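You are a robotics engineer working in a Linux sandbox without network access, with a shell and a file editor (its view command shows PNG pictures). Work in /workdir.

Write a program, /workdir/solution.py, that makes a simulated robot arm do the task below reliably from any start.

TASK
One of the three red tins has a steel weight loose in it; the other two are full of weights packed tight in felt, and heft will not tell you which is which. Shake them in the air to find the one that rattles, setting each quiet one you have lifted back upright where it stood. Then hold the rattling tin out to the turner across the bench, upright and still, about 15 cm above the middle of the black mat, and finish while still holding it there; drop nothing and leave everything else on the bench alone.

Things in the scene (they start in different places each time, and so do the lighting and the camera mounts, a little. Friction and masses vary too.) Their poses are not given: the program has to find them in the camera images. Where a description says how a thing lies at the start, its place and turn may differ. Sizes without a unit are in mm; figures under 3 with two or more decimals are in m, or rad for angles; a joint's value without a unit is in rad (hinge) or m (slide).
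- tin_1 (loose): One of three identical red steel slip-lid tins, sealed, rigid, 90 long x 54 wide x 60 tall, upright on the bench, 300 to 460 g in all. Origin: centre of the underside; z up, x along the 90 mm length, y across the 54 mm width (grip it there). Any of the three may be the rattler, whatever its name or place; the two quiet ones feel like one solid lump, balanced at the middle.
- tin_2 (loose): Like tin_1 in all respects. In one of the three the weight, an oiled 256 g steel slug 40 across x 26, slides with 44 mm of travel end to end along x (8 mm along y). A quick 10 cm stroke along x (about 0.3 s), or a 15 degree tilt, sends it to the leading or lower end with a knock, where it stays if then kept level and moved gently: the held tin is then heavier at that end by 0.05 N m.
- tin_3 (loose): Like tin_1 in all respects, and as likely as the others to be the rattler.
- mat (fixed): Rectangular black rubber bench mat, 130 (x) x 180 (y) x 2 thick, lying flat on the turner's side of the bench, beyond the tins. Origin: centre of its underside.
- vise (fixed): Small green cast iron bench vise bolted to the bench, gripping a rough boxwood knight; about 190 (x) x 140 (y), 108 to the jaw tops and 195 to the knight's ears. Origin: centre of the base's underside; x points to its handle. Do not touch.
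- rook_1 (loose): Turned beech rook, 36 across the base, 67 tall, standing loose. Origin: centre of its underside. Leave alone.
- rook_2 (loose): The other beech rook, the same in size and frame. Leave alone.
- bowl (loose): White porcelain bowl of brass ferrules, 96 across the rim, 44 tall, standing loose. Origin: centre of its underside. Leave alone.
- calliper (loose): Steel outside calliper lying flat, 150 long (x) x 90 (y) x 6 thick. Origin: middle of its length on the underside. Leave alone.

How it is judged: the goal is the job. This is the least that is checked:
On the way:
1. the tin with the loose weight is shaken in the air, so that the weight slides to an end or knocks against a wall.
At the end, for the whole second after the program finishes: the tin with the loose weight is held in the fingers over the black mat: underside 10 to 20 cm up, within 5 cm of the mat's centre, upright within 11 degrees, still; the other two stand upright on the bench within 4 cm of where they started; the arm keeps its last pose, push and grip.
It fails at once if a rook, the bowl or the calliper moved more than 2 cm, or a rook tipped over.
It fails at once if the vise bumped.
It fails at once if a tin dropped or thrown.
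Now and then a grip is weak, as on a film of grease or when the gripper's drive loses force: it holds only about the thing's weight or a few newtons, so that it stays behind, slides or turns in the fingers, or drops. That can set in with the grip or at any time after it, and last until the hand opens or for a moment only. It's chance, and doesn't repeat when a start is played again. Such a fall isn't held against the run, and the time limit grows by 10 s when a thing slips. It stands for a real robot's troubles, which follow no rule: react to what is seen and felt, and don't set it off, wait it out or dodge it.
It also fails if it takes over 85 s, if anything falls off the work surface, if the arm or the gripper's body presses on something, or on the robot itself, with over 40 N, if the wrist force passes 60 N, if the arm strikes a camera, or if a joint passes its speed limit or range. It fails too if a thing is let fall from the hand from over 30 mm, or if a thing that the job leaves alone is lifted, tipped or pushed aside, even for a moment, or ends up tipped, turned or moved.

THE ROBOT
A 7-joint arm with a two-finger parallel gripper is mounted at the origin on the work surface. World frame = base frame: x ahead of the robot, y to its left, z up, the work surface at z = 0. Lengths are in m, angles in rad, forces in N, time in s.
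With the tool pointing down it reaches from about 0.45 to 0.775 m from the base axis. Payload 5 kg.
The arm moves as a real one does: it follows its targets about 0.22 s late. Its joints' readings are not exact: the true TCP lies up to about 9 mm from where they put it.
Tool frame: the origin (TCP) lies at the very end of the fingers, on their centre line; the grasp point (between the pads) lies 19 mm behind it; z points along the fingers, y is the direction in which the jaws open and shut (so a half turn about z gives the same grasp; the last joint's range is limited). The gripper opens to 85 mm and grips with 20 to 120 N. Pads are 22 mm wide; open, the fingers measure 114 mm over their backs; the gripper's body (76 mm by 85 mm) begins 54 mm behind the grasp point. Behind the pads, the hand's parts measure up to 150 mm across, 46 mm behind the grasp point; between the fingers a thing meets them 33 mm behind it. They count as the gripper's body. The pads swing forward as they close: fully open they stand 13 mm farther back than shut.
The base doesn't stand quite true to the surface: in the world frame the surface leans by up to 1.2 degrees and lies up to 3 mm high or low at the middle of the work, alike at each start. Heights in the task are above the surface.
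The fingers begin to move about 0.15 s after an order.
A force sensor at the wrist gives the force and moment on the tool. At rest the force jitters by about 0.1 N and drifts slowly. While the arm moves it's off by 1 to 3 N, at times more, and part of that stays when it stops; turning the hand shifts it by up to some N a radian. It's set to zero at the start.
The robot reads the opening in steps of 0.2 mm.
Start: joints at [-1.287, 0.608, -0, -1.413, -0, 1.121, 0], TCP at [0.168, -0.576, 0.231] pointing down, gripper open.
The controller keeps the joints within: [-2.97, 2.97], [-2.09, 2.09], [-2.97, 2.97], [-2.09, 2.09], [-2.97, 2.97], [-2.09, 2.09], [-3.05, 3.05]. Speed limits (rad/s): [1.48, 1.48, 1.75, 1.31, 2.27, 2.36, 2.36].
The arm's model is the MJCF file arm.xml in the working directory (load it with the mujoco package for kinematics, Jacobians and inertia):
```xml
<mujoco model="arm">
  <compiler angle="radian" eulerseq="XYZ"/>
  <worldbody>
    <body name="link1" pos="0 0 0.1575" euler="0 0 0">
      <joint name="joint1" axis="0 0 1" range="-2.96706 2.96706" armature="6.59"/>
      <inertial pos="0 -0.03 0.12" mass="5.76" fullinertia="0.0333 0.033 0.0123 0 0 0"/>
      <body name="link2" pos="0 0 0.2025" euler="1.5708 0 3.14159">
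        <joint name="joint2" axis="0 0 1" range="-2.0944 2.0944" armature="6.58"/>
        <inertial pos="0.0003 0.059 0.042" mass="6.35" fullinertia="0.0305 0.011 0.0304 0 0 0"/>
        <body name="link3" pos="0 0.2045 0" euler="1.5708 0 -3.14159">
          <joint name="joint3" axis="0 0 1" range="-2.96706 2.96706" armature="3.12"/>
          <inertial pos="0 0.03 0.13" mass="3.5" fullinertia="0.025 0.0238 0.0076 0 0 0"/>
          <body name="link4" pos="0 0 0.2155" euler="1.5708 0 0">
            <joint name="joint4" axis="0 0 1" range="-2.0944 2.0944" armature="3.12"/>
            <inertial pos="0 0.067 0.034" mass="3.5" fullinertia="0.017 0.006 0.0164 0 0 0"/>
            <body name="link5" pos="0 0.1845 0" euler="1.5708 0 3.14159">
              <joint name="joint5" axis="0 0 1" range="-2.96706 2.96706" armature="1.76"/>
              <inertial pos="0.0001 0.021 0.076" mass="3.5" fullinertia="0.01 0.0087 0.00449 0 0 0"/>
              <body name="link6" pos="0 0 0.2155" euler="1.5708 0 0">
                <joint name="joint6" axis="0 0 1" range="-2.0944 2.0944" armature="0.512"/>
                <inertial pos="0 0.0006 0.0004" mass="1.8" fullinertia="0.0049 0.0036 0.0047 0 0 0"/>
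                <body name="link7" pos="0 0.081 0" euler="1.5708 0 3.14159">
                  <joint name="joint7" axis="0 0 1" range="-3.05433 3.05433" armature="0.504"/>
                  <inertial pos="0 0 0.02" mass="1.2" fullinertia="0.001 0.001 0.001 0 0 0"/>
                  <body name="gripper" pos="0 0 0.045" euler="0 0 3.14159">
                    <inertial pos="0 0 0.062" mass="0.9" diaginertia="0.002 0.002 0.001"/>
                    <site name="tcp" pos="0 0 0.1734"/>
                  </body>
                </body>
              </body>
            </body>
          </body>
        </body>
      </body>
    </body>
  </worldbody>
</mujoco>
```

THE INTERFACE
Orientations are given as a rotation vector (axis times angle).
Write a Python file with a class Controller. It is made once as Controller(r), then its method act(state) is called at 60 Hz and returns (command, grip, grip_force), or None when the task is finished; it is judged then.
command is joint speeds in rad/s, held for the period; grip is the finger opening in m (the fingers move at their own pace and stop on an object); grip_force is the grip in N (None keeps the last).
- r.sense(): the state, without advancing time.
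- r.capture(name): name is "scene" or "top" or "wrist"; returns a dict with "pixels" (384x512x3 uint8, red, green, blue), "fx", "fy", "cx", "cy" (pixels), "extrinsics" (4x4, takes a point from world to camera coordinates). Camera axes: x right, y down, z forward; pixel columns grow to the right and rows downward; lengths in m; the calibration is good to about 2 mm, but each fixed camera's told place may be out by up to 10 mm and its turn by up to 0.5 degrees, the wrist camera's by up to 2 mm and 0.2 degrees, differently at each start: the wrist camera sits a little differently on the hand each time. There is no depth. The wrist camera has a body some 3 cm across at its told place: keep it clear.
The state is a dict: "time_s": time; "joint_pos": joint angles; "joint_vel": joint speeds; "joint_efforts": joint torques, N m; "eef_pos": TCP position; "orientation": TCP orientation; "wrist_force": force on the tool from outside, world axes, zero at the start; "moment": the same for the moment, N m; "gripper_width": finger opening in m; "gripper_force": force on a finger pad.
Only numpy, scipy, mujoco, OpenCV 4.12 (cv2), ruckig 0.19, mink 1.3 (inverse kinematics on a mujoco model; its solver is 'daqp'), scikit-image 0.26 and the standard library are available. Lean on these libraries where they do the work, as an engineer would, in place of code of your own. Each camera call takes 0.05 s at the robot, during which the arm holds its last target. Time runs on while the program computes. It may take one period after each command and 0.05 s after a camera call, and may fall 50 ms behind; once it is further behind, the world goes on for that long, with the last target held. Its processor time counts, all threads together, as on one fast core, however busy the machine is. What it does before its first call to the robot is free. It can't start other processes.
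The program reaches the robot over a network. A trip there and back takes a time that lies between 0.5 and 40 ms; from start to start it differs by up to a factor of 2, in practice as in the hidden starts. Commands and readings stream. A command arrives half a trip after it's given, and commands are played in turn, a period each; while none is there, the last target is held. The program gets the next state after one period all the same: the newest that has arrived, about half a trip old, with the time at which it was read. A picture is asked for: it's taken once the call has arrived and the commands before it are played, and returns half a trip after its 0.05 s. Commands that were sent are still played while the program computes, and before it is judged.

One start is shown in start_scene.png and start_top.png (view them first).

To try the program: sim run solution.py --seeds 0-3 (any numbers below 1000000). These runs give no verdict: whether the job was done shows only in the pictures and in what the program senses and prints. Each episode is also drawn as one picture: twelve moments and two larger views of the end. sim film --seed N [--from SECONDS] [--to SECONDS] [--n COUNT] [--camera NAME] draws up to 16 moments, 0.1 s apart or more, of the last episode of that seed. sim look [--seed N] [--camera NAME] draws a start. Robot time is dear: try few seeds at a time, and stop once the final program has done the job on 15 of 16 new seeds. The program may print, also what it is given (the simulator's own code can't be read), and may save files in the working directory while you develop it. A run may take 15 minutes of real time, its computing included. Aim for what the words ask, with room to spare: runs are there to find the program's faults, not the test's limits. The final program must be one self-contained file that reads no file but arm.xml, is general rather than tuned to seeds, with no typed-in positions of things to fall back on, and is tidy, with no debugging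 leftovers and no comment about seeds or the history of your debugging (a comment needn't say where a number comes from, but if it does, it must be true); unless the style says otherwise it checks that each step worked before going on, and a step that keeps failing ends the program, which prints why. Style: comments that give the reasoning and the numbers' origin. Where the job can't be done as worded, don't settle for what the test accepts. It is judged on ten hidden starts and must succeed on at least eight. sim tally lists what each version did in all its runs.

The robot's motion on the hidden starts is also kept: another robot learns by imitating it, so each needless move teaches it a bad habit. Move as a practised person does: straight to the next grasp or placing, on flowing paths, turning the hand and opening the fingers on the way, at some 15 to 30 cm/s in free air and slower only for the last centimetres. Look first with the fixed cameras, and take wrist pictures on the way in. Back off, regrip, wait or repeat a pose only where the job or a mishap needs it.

View /workdir/start_scene.png

View /workdir/start_top.png

```bash
cd /workdir; ls -la; cat arm.xml; sim --help; sim run --help; sim look --help; sim film --help; nproc; python -V
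```

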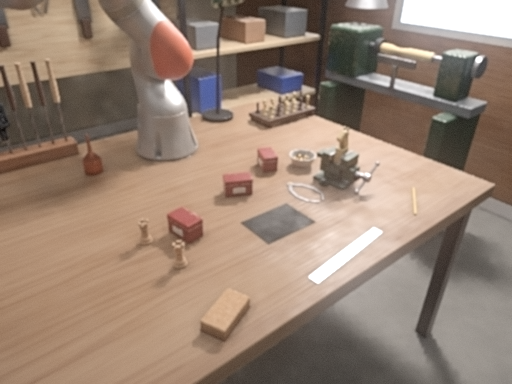

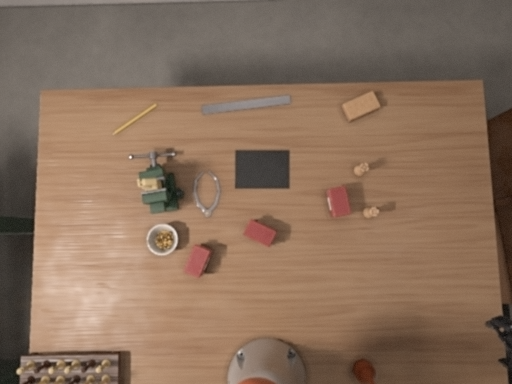

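```text
total 500
drwxr-xr-x  3 agent agent   4096 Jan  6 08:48 .
drwxr-xr-x 23 root  root    4096 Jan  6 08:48 ..
-rw-r--r--  1 agent agent   2247 Jan  1  1970 arm.xml
drwxr-xr-x  2 agent agent   4096 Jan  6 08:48 pics
-rw-r--r--  1 agent agent 259539 Jan  1  1970 start_scene.png
-rw-r--r--  1 agent agent 233023 Jan  1  1970 start_top.png
<mujoco model="arm">
  <compiler angle="radian" eulerseq="XYZ"/>
  <worldbody>
    <body name="link1" pos="0 0 0.1575" euler="0 0 0">
      <joint name="joint1" axis="0 0 1" range="-2.96706 2.96706" armature="6.59"/>
      <inertial pos="0 -0.03 0.12" mass="5.76" fullinertia="0.0333 0.033 0.0123 0 0 0"/>
      <body name="link2" pos="0 0 0.2025" euler="1.5708 0 3.14159">
        <joint name="joint2" axis="0 0 1" range="-2.0944 2.0944" armature="6.58"/>
        <inertial pos="0.0003 0.059 0.042" mass="6.35" fullinertia="0.0305 0.011 0.0304 0 0 0"/>
        <body name="link3" pos="0 0.2045 0" euler="1.5708 0 -3.14159">
          <joint name="joint3" axis="0 0 1" range="-2.96706 2.96706" armature="3.12"/>
          <inertial pos="0 0.03 0.13" mass="3.5" fullinertia="0.025 0.0238 0.0076 0 0 0"/>
          <body name="link4" pos="0 0 0.2155" euler="1.5708 0 0">
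            <joint name="joint4" axis="0 0 1" range="-2.0944 2.0944" armature="3.12"/>
            <inertial pos="0 0.067 0.034" mass="3.5" fullinertia="0.017 0.006 0.0164 0 0 0"/>
            <body name="link5" pos="0 0.1845 0" euler="1.5708 0 3.14159">
              <joint name="joint5" axis="0 0 1" range="-2.96706 2.96706" armature="1.76"/>
              <inertial pos="0.0001 0.021 0.076" mass="3.5" fullinertia="0.01 0.0087 0.00449 0 0 0"/>
              <body name="link6" pos="0 0 0.2155" euler="1.5708 0 0">
                <joint name="joint6" axis="0 0 1" range="-2.0944 2.0944" armature="0.512"/>
                <inertial pos="0 0.0006 0.0004" mass="1.8" fullinertia="0.0049 0.0036 0.0047 0 0 0"/>
                <body name="link7" pos="0 0.081 0" euler="1.5708 0 3.14159">
                  <joint name="joint7" axis="0 0 1" range="-3.05433 3.05433" armature="0.504"/>
                  <inertial pos="0 0 0.02" mass="1.2" fullinertia="0.001 0.001 0.001 0 0 0"/>
                  <body name="gripper" pos="0 0 0.045" euler="0 0 3.14159">
                    <inertial pos="0 0 0.062" mass="0.9" diaginertia="0.002 0.002 0.001"/>
                    <site name="tcp" pos="0 0 0.1734"/>
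                  </body>
                </body>
              </body>
            </body>
          </body>
        </body>
      </body>
    </body>
  </worldbody>
</mujoco>usage: sim [-h] {run,look,film,tally} ...

positional arguments:
  {run,look,film,tally}

options:
  -h, --help            show this help message and exit
usage: sim run [-h] [--seeds SEEDS] [--film] program

positional arguments:
  program

options:
  -h, --help     show this help message and exit
  --seeds SEEDS
  --film
usage: sim look [-h] [--seed SEED] [--camera CAMERA]

options:
  -h, --help       show this help message and exit
  --seed SEED
  --camera CAMERA
usage: sim film [-h] [--seed SEED] [--from START] [--to STOP] [--n N]
                [--camera CAMERA]

options:
  -h, --help       show this help message and exit
  --seed SEED
  --from START
  --to STOP
  --n N
  --camera CAMERA
4
Python 3.13.15
```

```bash
cd /workdir; for s in 1 2 3 4 5 6; do sim look --seed $s --camera top; done; sim look --seed 1 --camera wrist; sim look --seed 1; ls pics; sim tally
```

```text
picture: /workdir/pics/look_1.png
picture: /workdir/pics/look_2.png
picture: /workdir/pics/look_3.png
picture: /workdir/pics/look_4.png
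picture: /workdir/pics/look_5.png
picture: /workdir/pics/look_6.png
picture: /workdir/pics/look_7.png
picture: /workdir/pics/look_8.png
look_1.png
look_2.png
look_3.png
look_4.png
look_5.png
look_6.png
look_7.png
look_8.png
no runs yet
```

```bash
cd /workdir; python -c "
import cv2,numpy as np
im=[cv2.imread(f'pics/look_{i}.png') for i in range(1,9)]
print([i.shape for i in im])
cv2.imwrite('m.png',np.vstack([np.hstack(im[0:3]),np.hstack(im[3:6])]))
"
```

View /workdir/m.png

View /workdir/pics/look_7.png

View /workdir/pics/look_8.png

```text
[(384, 512, 3), (384, 512, 3), (384, 512, 3), (384, 512, 3), (384, 512, 3), (384, 512, 3), (384, 512, 3), (384, 512, 3)]
```

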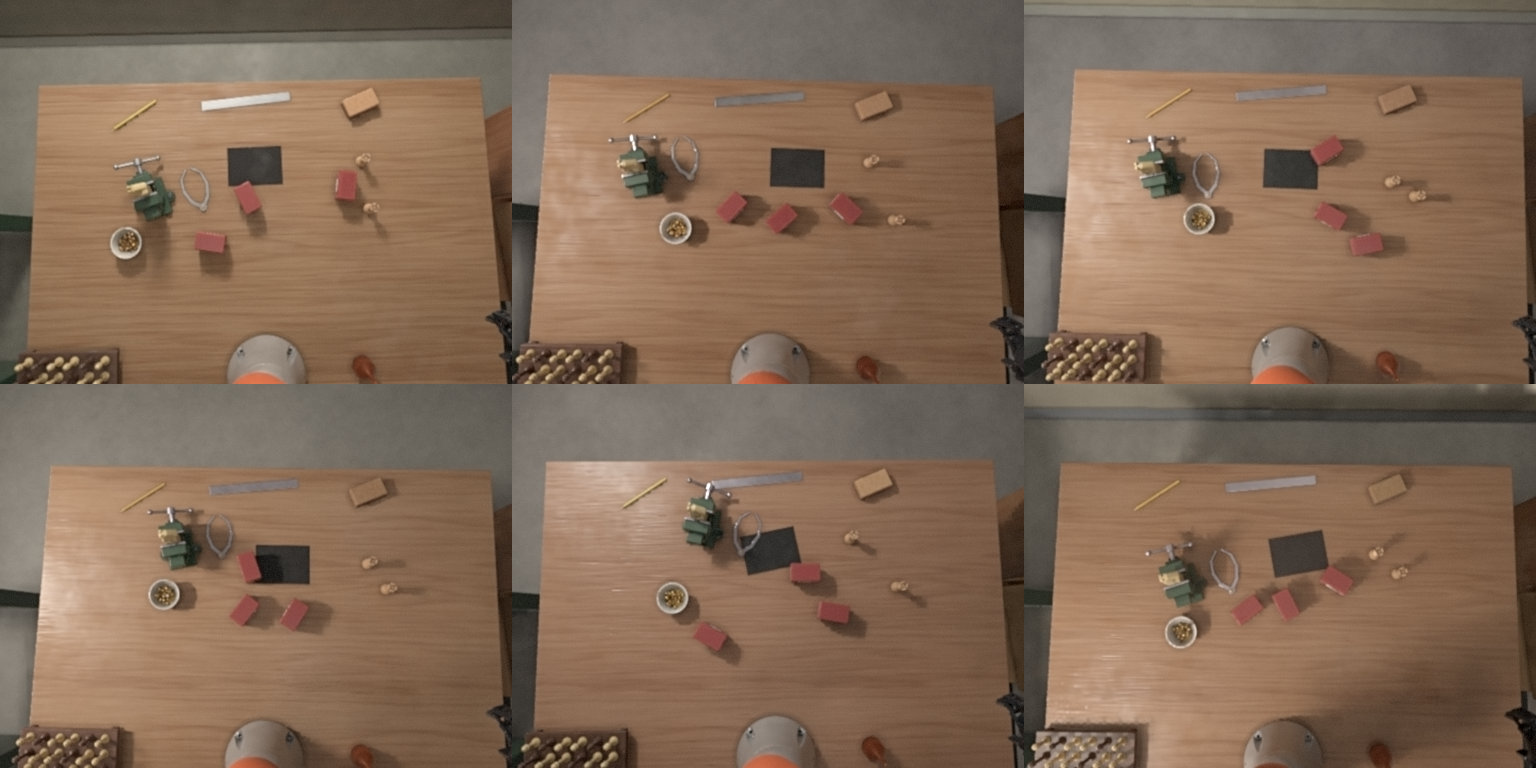

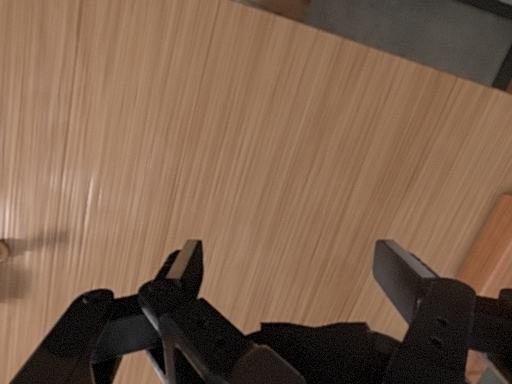

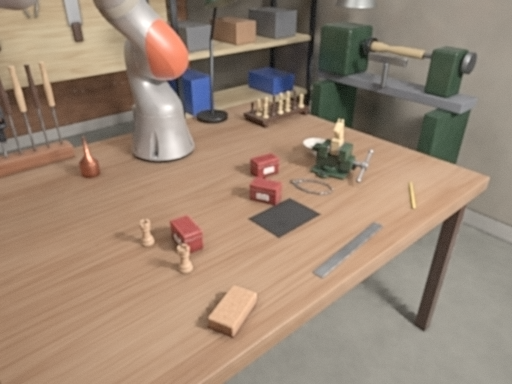

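```bash
cd /workdir; mkdir -p data; cat > probe.py <<'E'
import numpy as np, pickle, time
class Controller:
    def __init__(s,r):
        s.r=r
        st=r.sense()
        d={n:r.capture(n) for n in ('top','scene','wrist')}
        d['state']=st
        pickle.dump(d,open('data/start_%d.pkl'%int(time.time()*1000),'wb'))
        np.set_printoptions(precision=4,suppress=True)
        print(st)
        for n in ('top','scene','wrist'):
            c=d[n];print(n,c['fx'],c['fy'],c['cx'],c['cy'],list(c));print(np.linalg.inv(c['extrinsics']))
    def act(s,st): return None
E
time sim run probe.py --seeds 0-1; sim run probe.py --seeds 2-11 | grep -iv '^ *\[' | cut -c1-150 | grep -i seed; ls data pics
```

```text
seed 0: ran (1.45 s)
  peaks (forces smoothed over 0.04 s; joint_speed as a share of its limit): {'wrist_N': 0.03, 'joint_speed': 0.0}
  printed:
    {'time_s': 0.0, 'joint_pos': array([-1.287 ,  0.6078,  0.    , -1.4132, -0.    ,  1.1206,  0.    ]), 'joint_vel': array([-0.003 , -0.0015, -0.0023, -0.0003,  0.0015,  0.0044,  0.0006]), 'joint_efforts': array([ -0.7479, -58.1325,  -0.8204,  23.8207,  -0.6566,   0.0174,
             0.0046]), 'eef_pos': array([ 0.168 , -0.576 ,  0.2313]), 'orientation': array([ 2.5133, -1.885 ,  0.0001]), 'wrist_force': array([0., 0., 0.]), 'moment': array([-0.002 , -0.0013, -0.003 ]), 'gripper_force': 0.0, 'gripper_width': 0.08531000000000001}
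    top 366.83574897263475 366.83574897263475 262.3870391006647 195.25137726651948 ['pixels', 'fx', 'fy', 'cx', 'cy', 'extrinsics']
    [[-0.0102 -0.9945  0.1039  0.4392]
     [-0.9999  0.0109  0.007  -0.0141]
     [-0.0081 -0.1038 -0.9946  1.1695]
     [ 0.      0.      0.      1.    ]]
    scene 411.47473898783505 411.47473898783505 256.9365615082197 194.1076817200849 ['pixels', 'fx', 'fy', 'cx', 'cy', 'extrinsics']
    [[ 0.649   0.4107 -0.6404  1.3588]
     [ 0.7606 -0.3306  0.5588 -0.7019]
     [ 0.0178 -0.8497 -0.5269  0.706 ]
     [ 0.      0.      0.      1.    ]]
    wrist 283.2016939224098 283.2016939224098 253.81566766614316 193.78848696480372 ['pixels', 'fx', 'fy', 'cx', 'cy', 'extrinsics']
    [[-0.9599 -0.2705 -0.0732  0.2044]
     [-0.2802  0.9253  0.2553 -0.6356]
     [-0.0013  0.2656 -0.9641  0.3728]
     [ 0.      0.      0.      1.    ]]
seed 1: ran (1.45 s)
  peaks (forces smoothed over 0.04 s; joint_speed as a share of its limit): {'wrist_N': 0.03, 'joint_speed': 0.0}
  printed:
    {'time_s': 0.0, 'joint_pos': array([-1.287 ,  0.6078,  0.    , -1.4132,  0.    ,  1.1206, -0.    ]), 'joint_vel': array([-0.0025, -0.0004,  0.0033,  0.0023,  0.0018,  0.0022,  0.0015]), 'joint_efforts': array([ -0.7472, -58.1275,  -0.818 ,  23.8267,  -0.6521,   0.0194,
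             0.0046]), 'eef_pos': array([ 0.168 , -0.576 ,  0.2313]), 'orientation': array([-2.5133,  1.8849,  0.    ]), 'wrist_force': array([0., 0., 0.]), 'moment': array([ 0.003 , -0.0069,  0.002 ]), 'gripper_force': 0.0, 'gripper_width': 0.08531000000000001}
    top 366.83574897263475 366.83574897263475 262.3870391006647 195.25137726651948 ['pixels', 'fx', 'fy', 'cx', 'cy', 'extrinsics']
    [[-0.0198 -0.9933  0.1138  0.4166]
     [-0.9997  0.0215  0.013  -0.0022]
     [-0.0154 -0.1135 -0.9934  1.1872]
     [ 0.      0.      0.      1.    ]]
    scene 411.47473898783505 411.47473898783505 256.9365615082197 194.1076817200849 ['pixels', 'fx', 'fy', 'cx', 'cy', 'extrinsics']
    [[ 0.6588  0.3925 -0.6418  1.3637]
     [ 0.7519 -0.316   0.5787 -0.7217]
     [ 0.0243 -0.8638 -0.5033  0.6637]
     [ 0.      0.      0.      1.    ]]
    wrist 283.2016939224098 283.2016939224098 253.81566766614316 193.78848696480372 ['pixels', 'fx', 'fy', 'cx', 'cy', 'extrinsics']
    [[-0.9599 -0.2705 -0.0732  0.2044]
     [-0.2802  0.9253  0.2553 -0.6356]
     [-0.0013  0.2656 -0.9641  0.3728]
     [ 0.      0.      0.      1.    ]]
2 run
seed 2: ran (1.45 s)
seed 3: ran (1.45 s)
seed 4: ran (1.45 s)
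seed 5: ran (1.45 s)
seed 6: ran (1.45 s)
seed 7: ran (1.45 s)
seed 8: ran (1.45 s)
seed 9: ran (1.45 s)
seed 10: ran (1.45 s)
seed 11: ran (1.45 s)
data:
start_1799225447819.pkl
start_1799225448996.pkl
start_1799225455143.pkl
start_1799225455496.pkl
start_1799225455658.pkl
start_1799225455703.pkl
start_1799225460815.pkl
start_1799225462022.pkl
start_1799225463390.pkl
start_1799225463660.pkl
start_1799225466434.pkl
start_1799225468174.pkl

pics:
look_1.png
look_2.png
look_3.png
look_4.png
look_5.png
look_6.png
look_7.png
look_8.png

real	0m6.283s
user	0m0.037s
sys	0m0.007s
```

```bash
cd /workdir; cat > v.py <<'E'
import cv2,numpy as np,pickle,glob,mujoco
from scipy.spatial.transform import Rotation as R
np.set_printoptions(precision=4,suppress=True)
fs=sorted(glob.glob('data/start_*'))
D=[pickle.load(open(f,'rb')) for f in fs]
def ortho(c,z,res=0.002):
    xs=np.arange(0.95,0.25,-res);ys=np.arange(0.55,-0.55,-res)
    X,Y=np.meshgrid(xs,ys,indexing='ij')
    P=np.stack([X,Y,0*X+z,0*X+1],-1)@c['extrinsics'].T
    return cv2.remap(c['pixels'][...,::-1].copy(),(c['fx']*P[...,0]/P[...,2]+c['cx']).astype('f'),(c['fy']*P[...,1]/P[...,2]+c['cy']).astype('f'),cv2.INTER_CUBIC)
im=[ortho(d['top'],0.06) for d in D]
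cv2.imwrite('m.png',np.vstack([np.hstack(im[i:i+3]) for i in range(0,12,3)]))
im=[d['scene']['pixels'][...,::-1] for d in D]
cv2.imwrite('m2.png',np.vstack([np.hstack(im[i:i+3]) for i in range(0,12,3)]))
for d in D[:3]:
    s=d['state'];T=np.eye(4);T[:3,:3]=R.from_rotvec(s['orientation']).as_matrix();T[:3,3]=s['eef_pos']
    print(T);print(np.linalg.inv(T)@np.linalg.inv(d['wrist']['extrinsics']))
m=mujoco.MjModel.from_xml_path('arm.xml');dd=mujoco.MjData(m);dd.qpos[:]=s['joint_pos'];mujoco.mj_forward(m,dd);print(dd.site_xpos,dd.site_xmat)
E
python v.py
```

View /workdir/m.png

View /workdir/m2.png

```text
[[ 0.28   -0.96   -0.      0.168 ]
 [-0.96   -0.28    0.     -0.576 ]
 [-0.     -0.     -1.      0.2313]
 [ 0.      0.      0.      1.    ]]
[[ 0.0002 -0.9641 -0.2656  0.0675]
 [ 1.      0.0006 -0.0012 -0.0182]
 [ 0.0013 -0.2656  0.9641 -0.1415]
 [ 0.      0.      0.      1.    ]]
[[ 0.28   -0.96    0.      0.168 ]
 [-0.96   -0.28   -0.     -0.576 ]
 [ 0.     -0.     -1.      0.2313]
 [ 0.      0.      0.      1.    ]]
[[ 0.0003 -0.9641 -0.2657  0.0674]
 [ 1.      0.0006 -0.0012 -0.0182]
 [ 0.0013 -0.2657  0.9641 -0.1414]
 [ 0.      0.      0.      1.    ]]
[[ 0.28   -0.96    0.      0.168 ]
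 [-0.96   -0.28    0.     -0.576 ]
 [ 0.     -0.     -1.      0.2313]
 [ 0.      0.      0.      1.    ]]
[[ 0.0002 -0.9641 -0.2656  0.0674]
 [ 1.      0.0006 -0.0012 -0.0182]
 [ 0.0013 -0.2656  0.9641 -0.1414]
 [ 0.      0.      0.      1.    ]]
[[ 0.168  -0.576   0.2313]] [[ 0.28 -0.96  0.   -0.96 -0.28  0.   -0.   -0.   -1.  ]]
```

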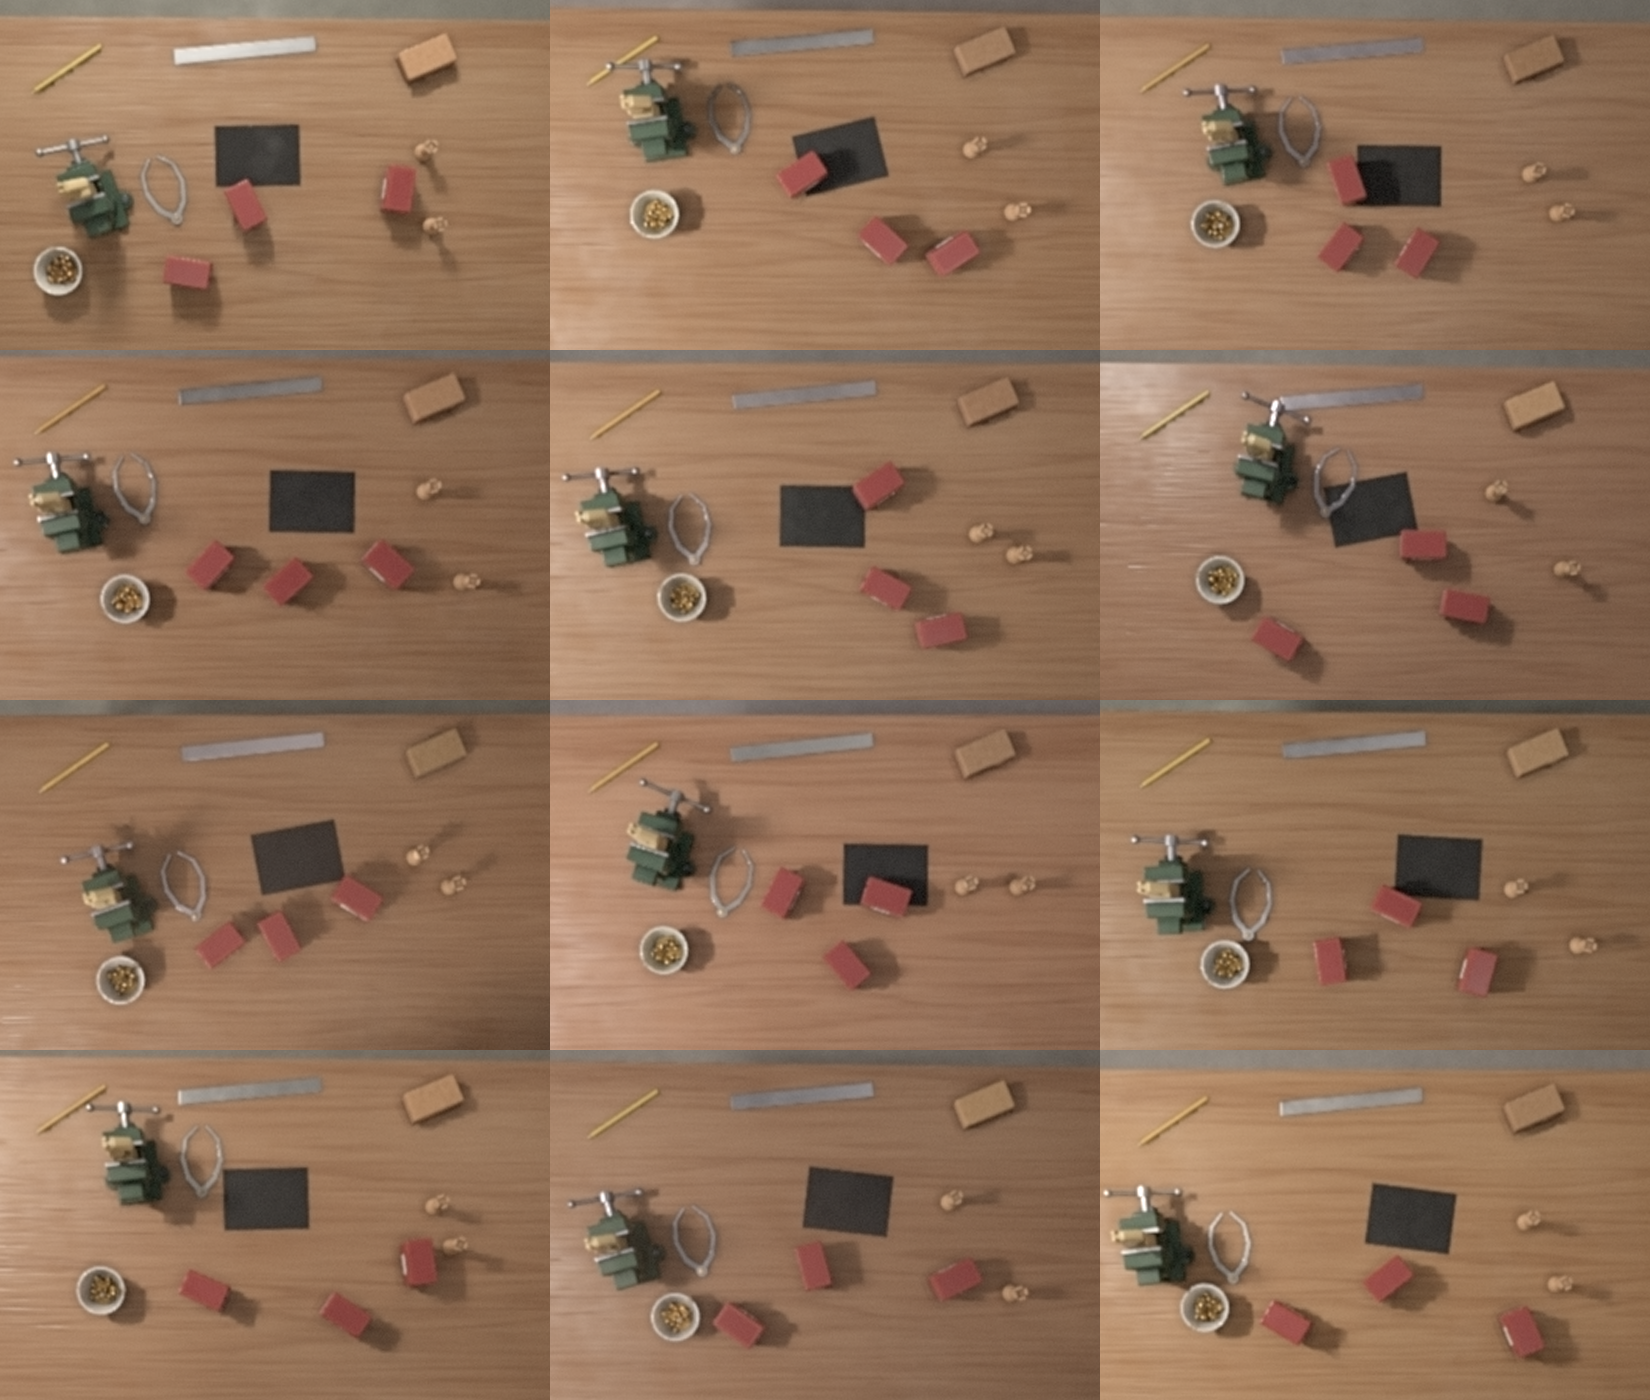

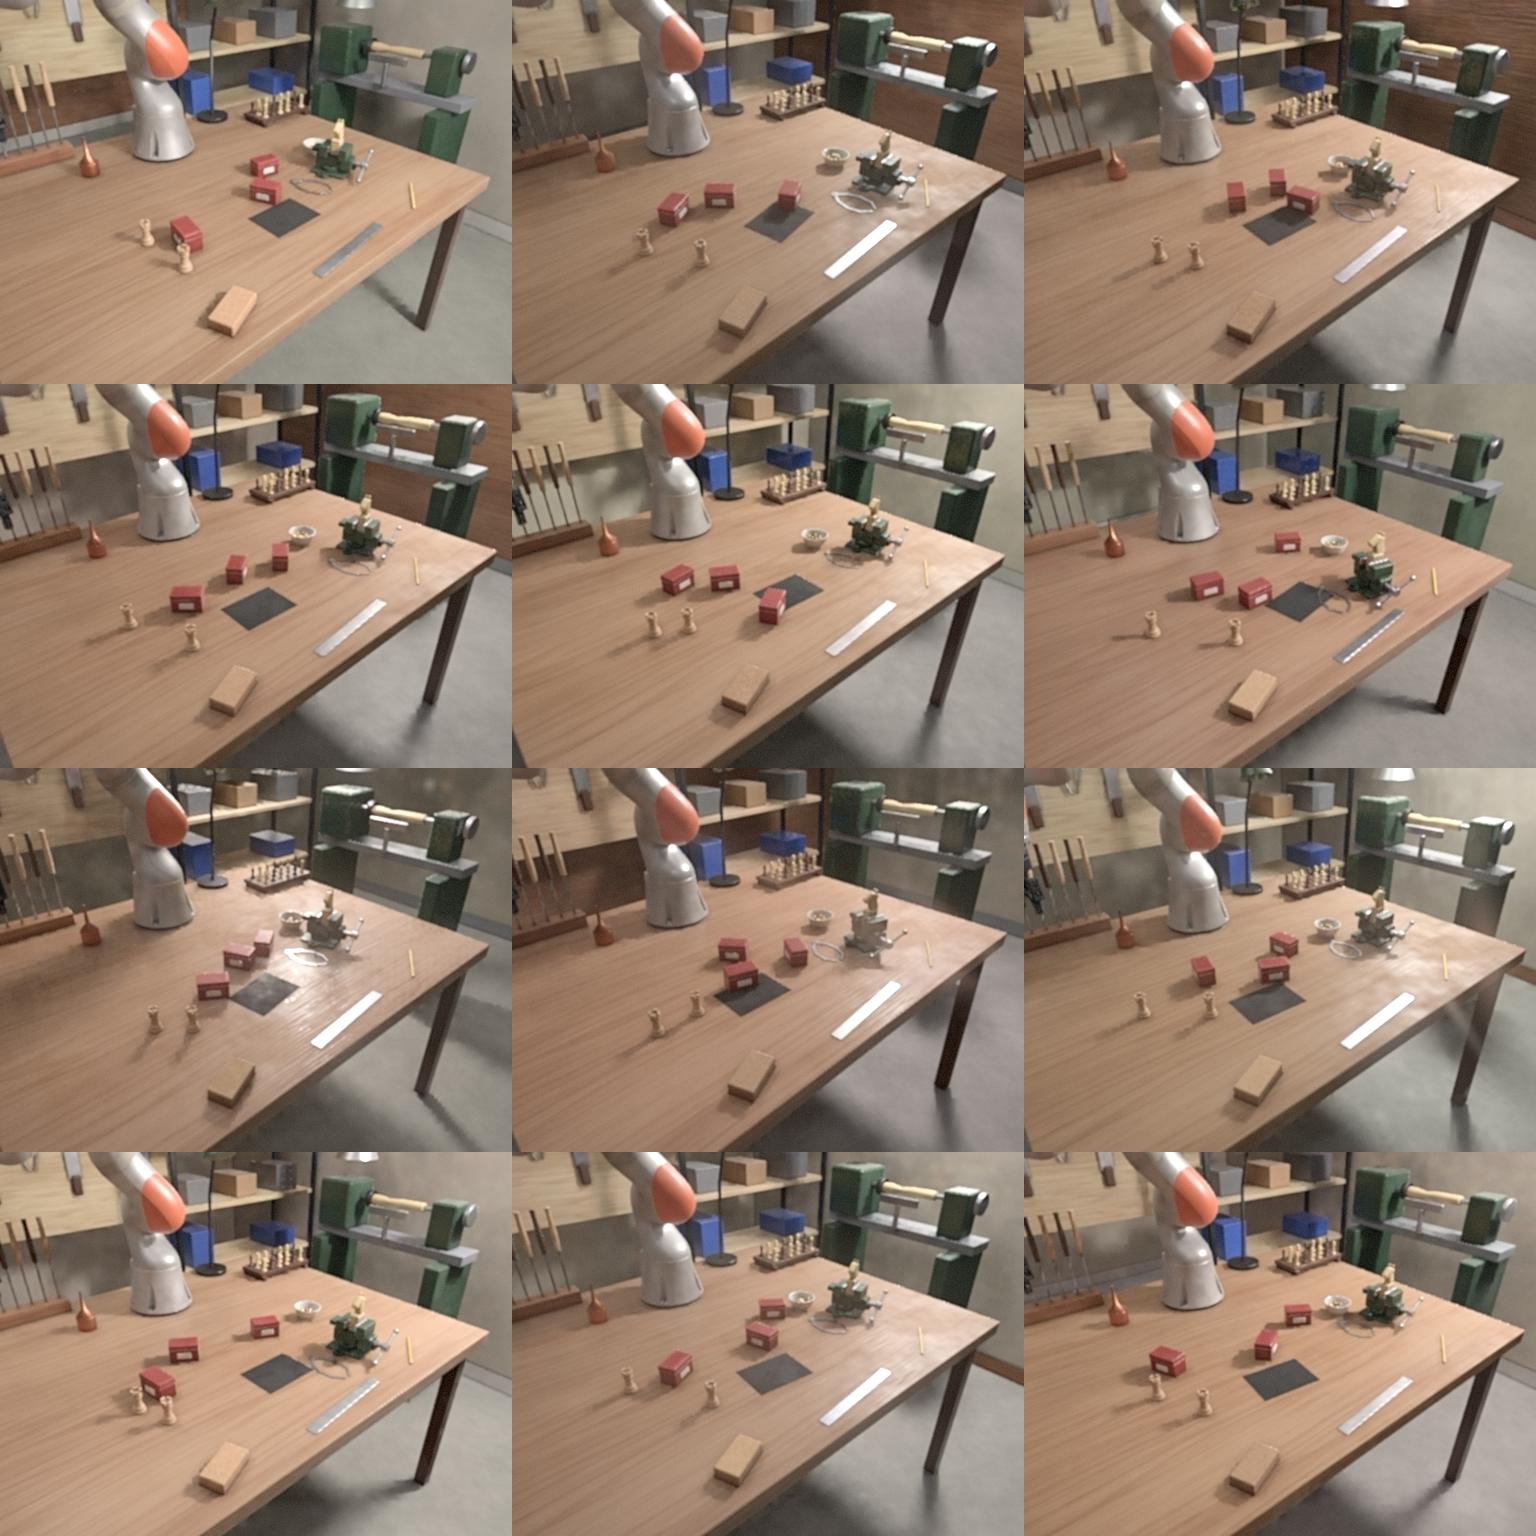

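```bash
cd /workdir; cat > v2.py <<'E'
exec(open('v.py').read().split('im=[ortho')[0])
out=[]
for d in D:
    im=ortho(d['top'],0.0)[...,::-1].astype('f')+1
    wood=np.median(im[::4,::4].reshape(-1,3),0)
    L=np.log(im/wood)
    a=L[...,0]-L[...,1]; b=L[...,1]-L[...,2]
    red=a-b
    sel=red>0.45
    dark=(L.mean(-1)<-0.6)&(a+b<-0.4)
    print(wood,'tin',np.median(a[sel]),np.median(b[sel]),'dark',np.median(a[dark]),np.median(b[dark]),np.median(L.mean(-1)[dark]))
    out.append(np.clip(np.dstack([-(a+b)*255, -L.mean(-1)*150,red*300]),0,255).astype('u1'))
cv2.imwrite('m.png',np.vstack([np.hstack(out[i:i+3]) for i in range(0,12,3)]))
E
python v2.py
```

View /workdir/m.png

```text
[159. 125.  95.] tin 0.36554536 -0.20638338 dark -0.19547004 -0.20883954 -0.69637674
[159. 122.  93.] tin 0.33295396 -0.21506864 dark -0.216874 -0.2173543 -0.731538
[147. 115.  90.] tin 0.38742793 -0.17973968 dark -0.3074814 -0.117055655 -0.84740734
[141. 107.  82.] tin 0.39673766 -0.20455164 dark -0.21877259 -0.22165787 -0.75826406
[153. 119.  93.] tin 0.35924613 -0.19095409 dark -0.217978 -0.19043458 -0.7620247
[140. 108.  86.] tin 0.4018873 -0.17143103 dark -0.2210449 -0.1852243 -0.8152121
[143. 109.  84.] tin 0.32156694 -0.17940551 dark nan nan nan
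[155. 117.  93.] tin 0.3726752 -0.18818915 dark -0.2261914 -0.19035375 -0.85468787
[141. 109.  82.] tin 0.3792938 -0.22091286 dark -0.21658999 -0.22275323 -0.7981799
[153. 118.  90.] tin 0.4185788 -0.19083224 dark -0.1972329 -0.20527771 -0.7135437
[139. 107.  84.] tin 0.35837978 -0.17395863 dark nan nan nan
[159. 124.  92.] tin 0.38946474 -0.2195046 dark -0.19551283 -0.22573358 -0.8157045
numpy/_core/fromnumeric.py:3860: RuntimeWarning: Mean of empty slice.
  return _methods._mean(a, axis=axis, dtype=dtype,
numpy/_core/_methods.py:144: RuntimeWarning: invalid value encountered in divide
  ret = ret.dtype.type(ret / rcount)
```

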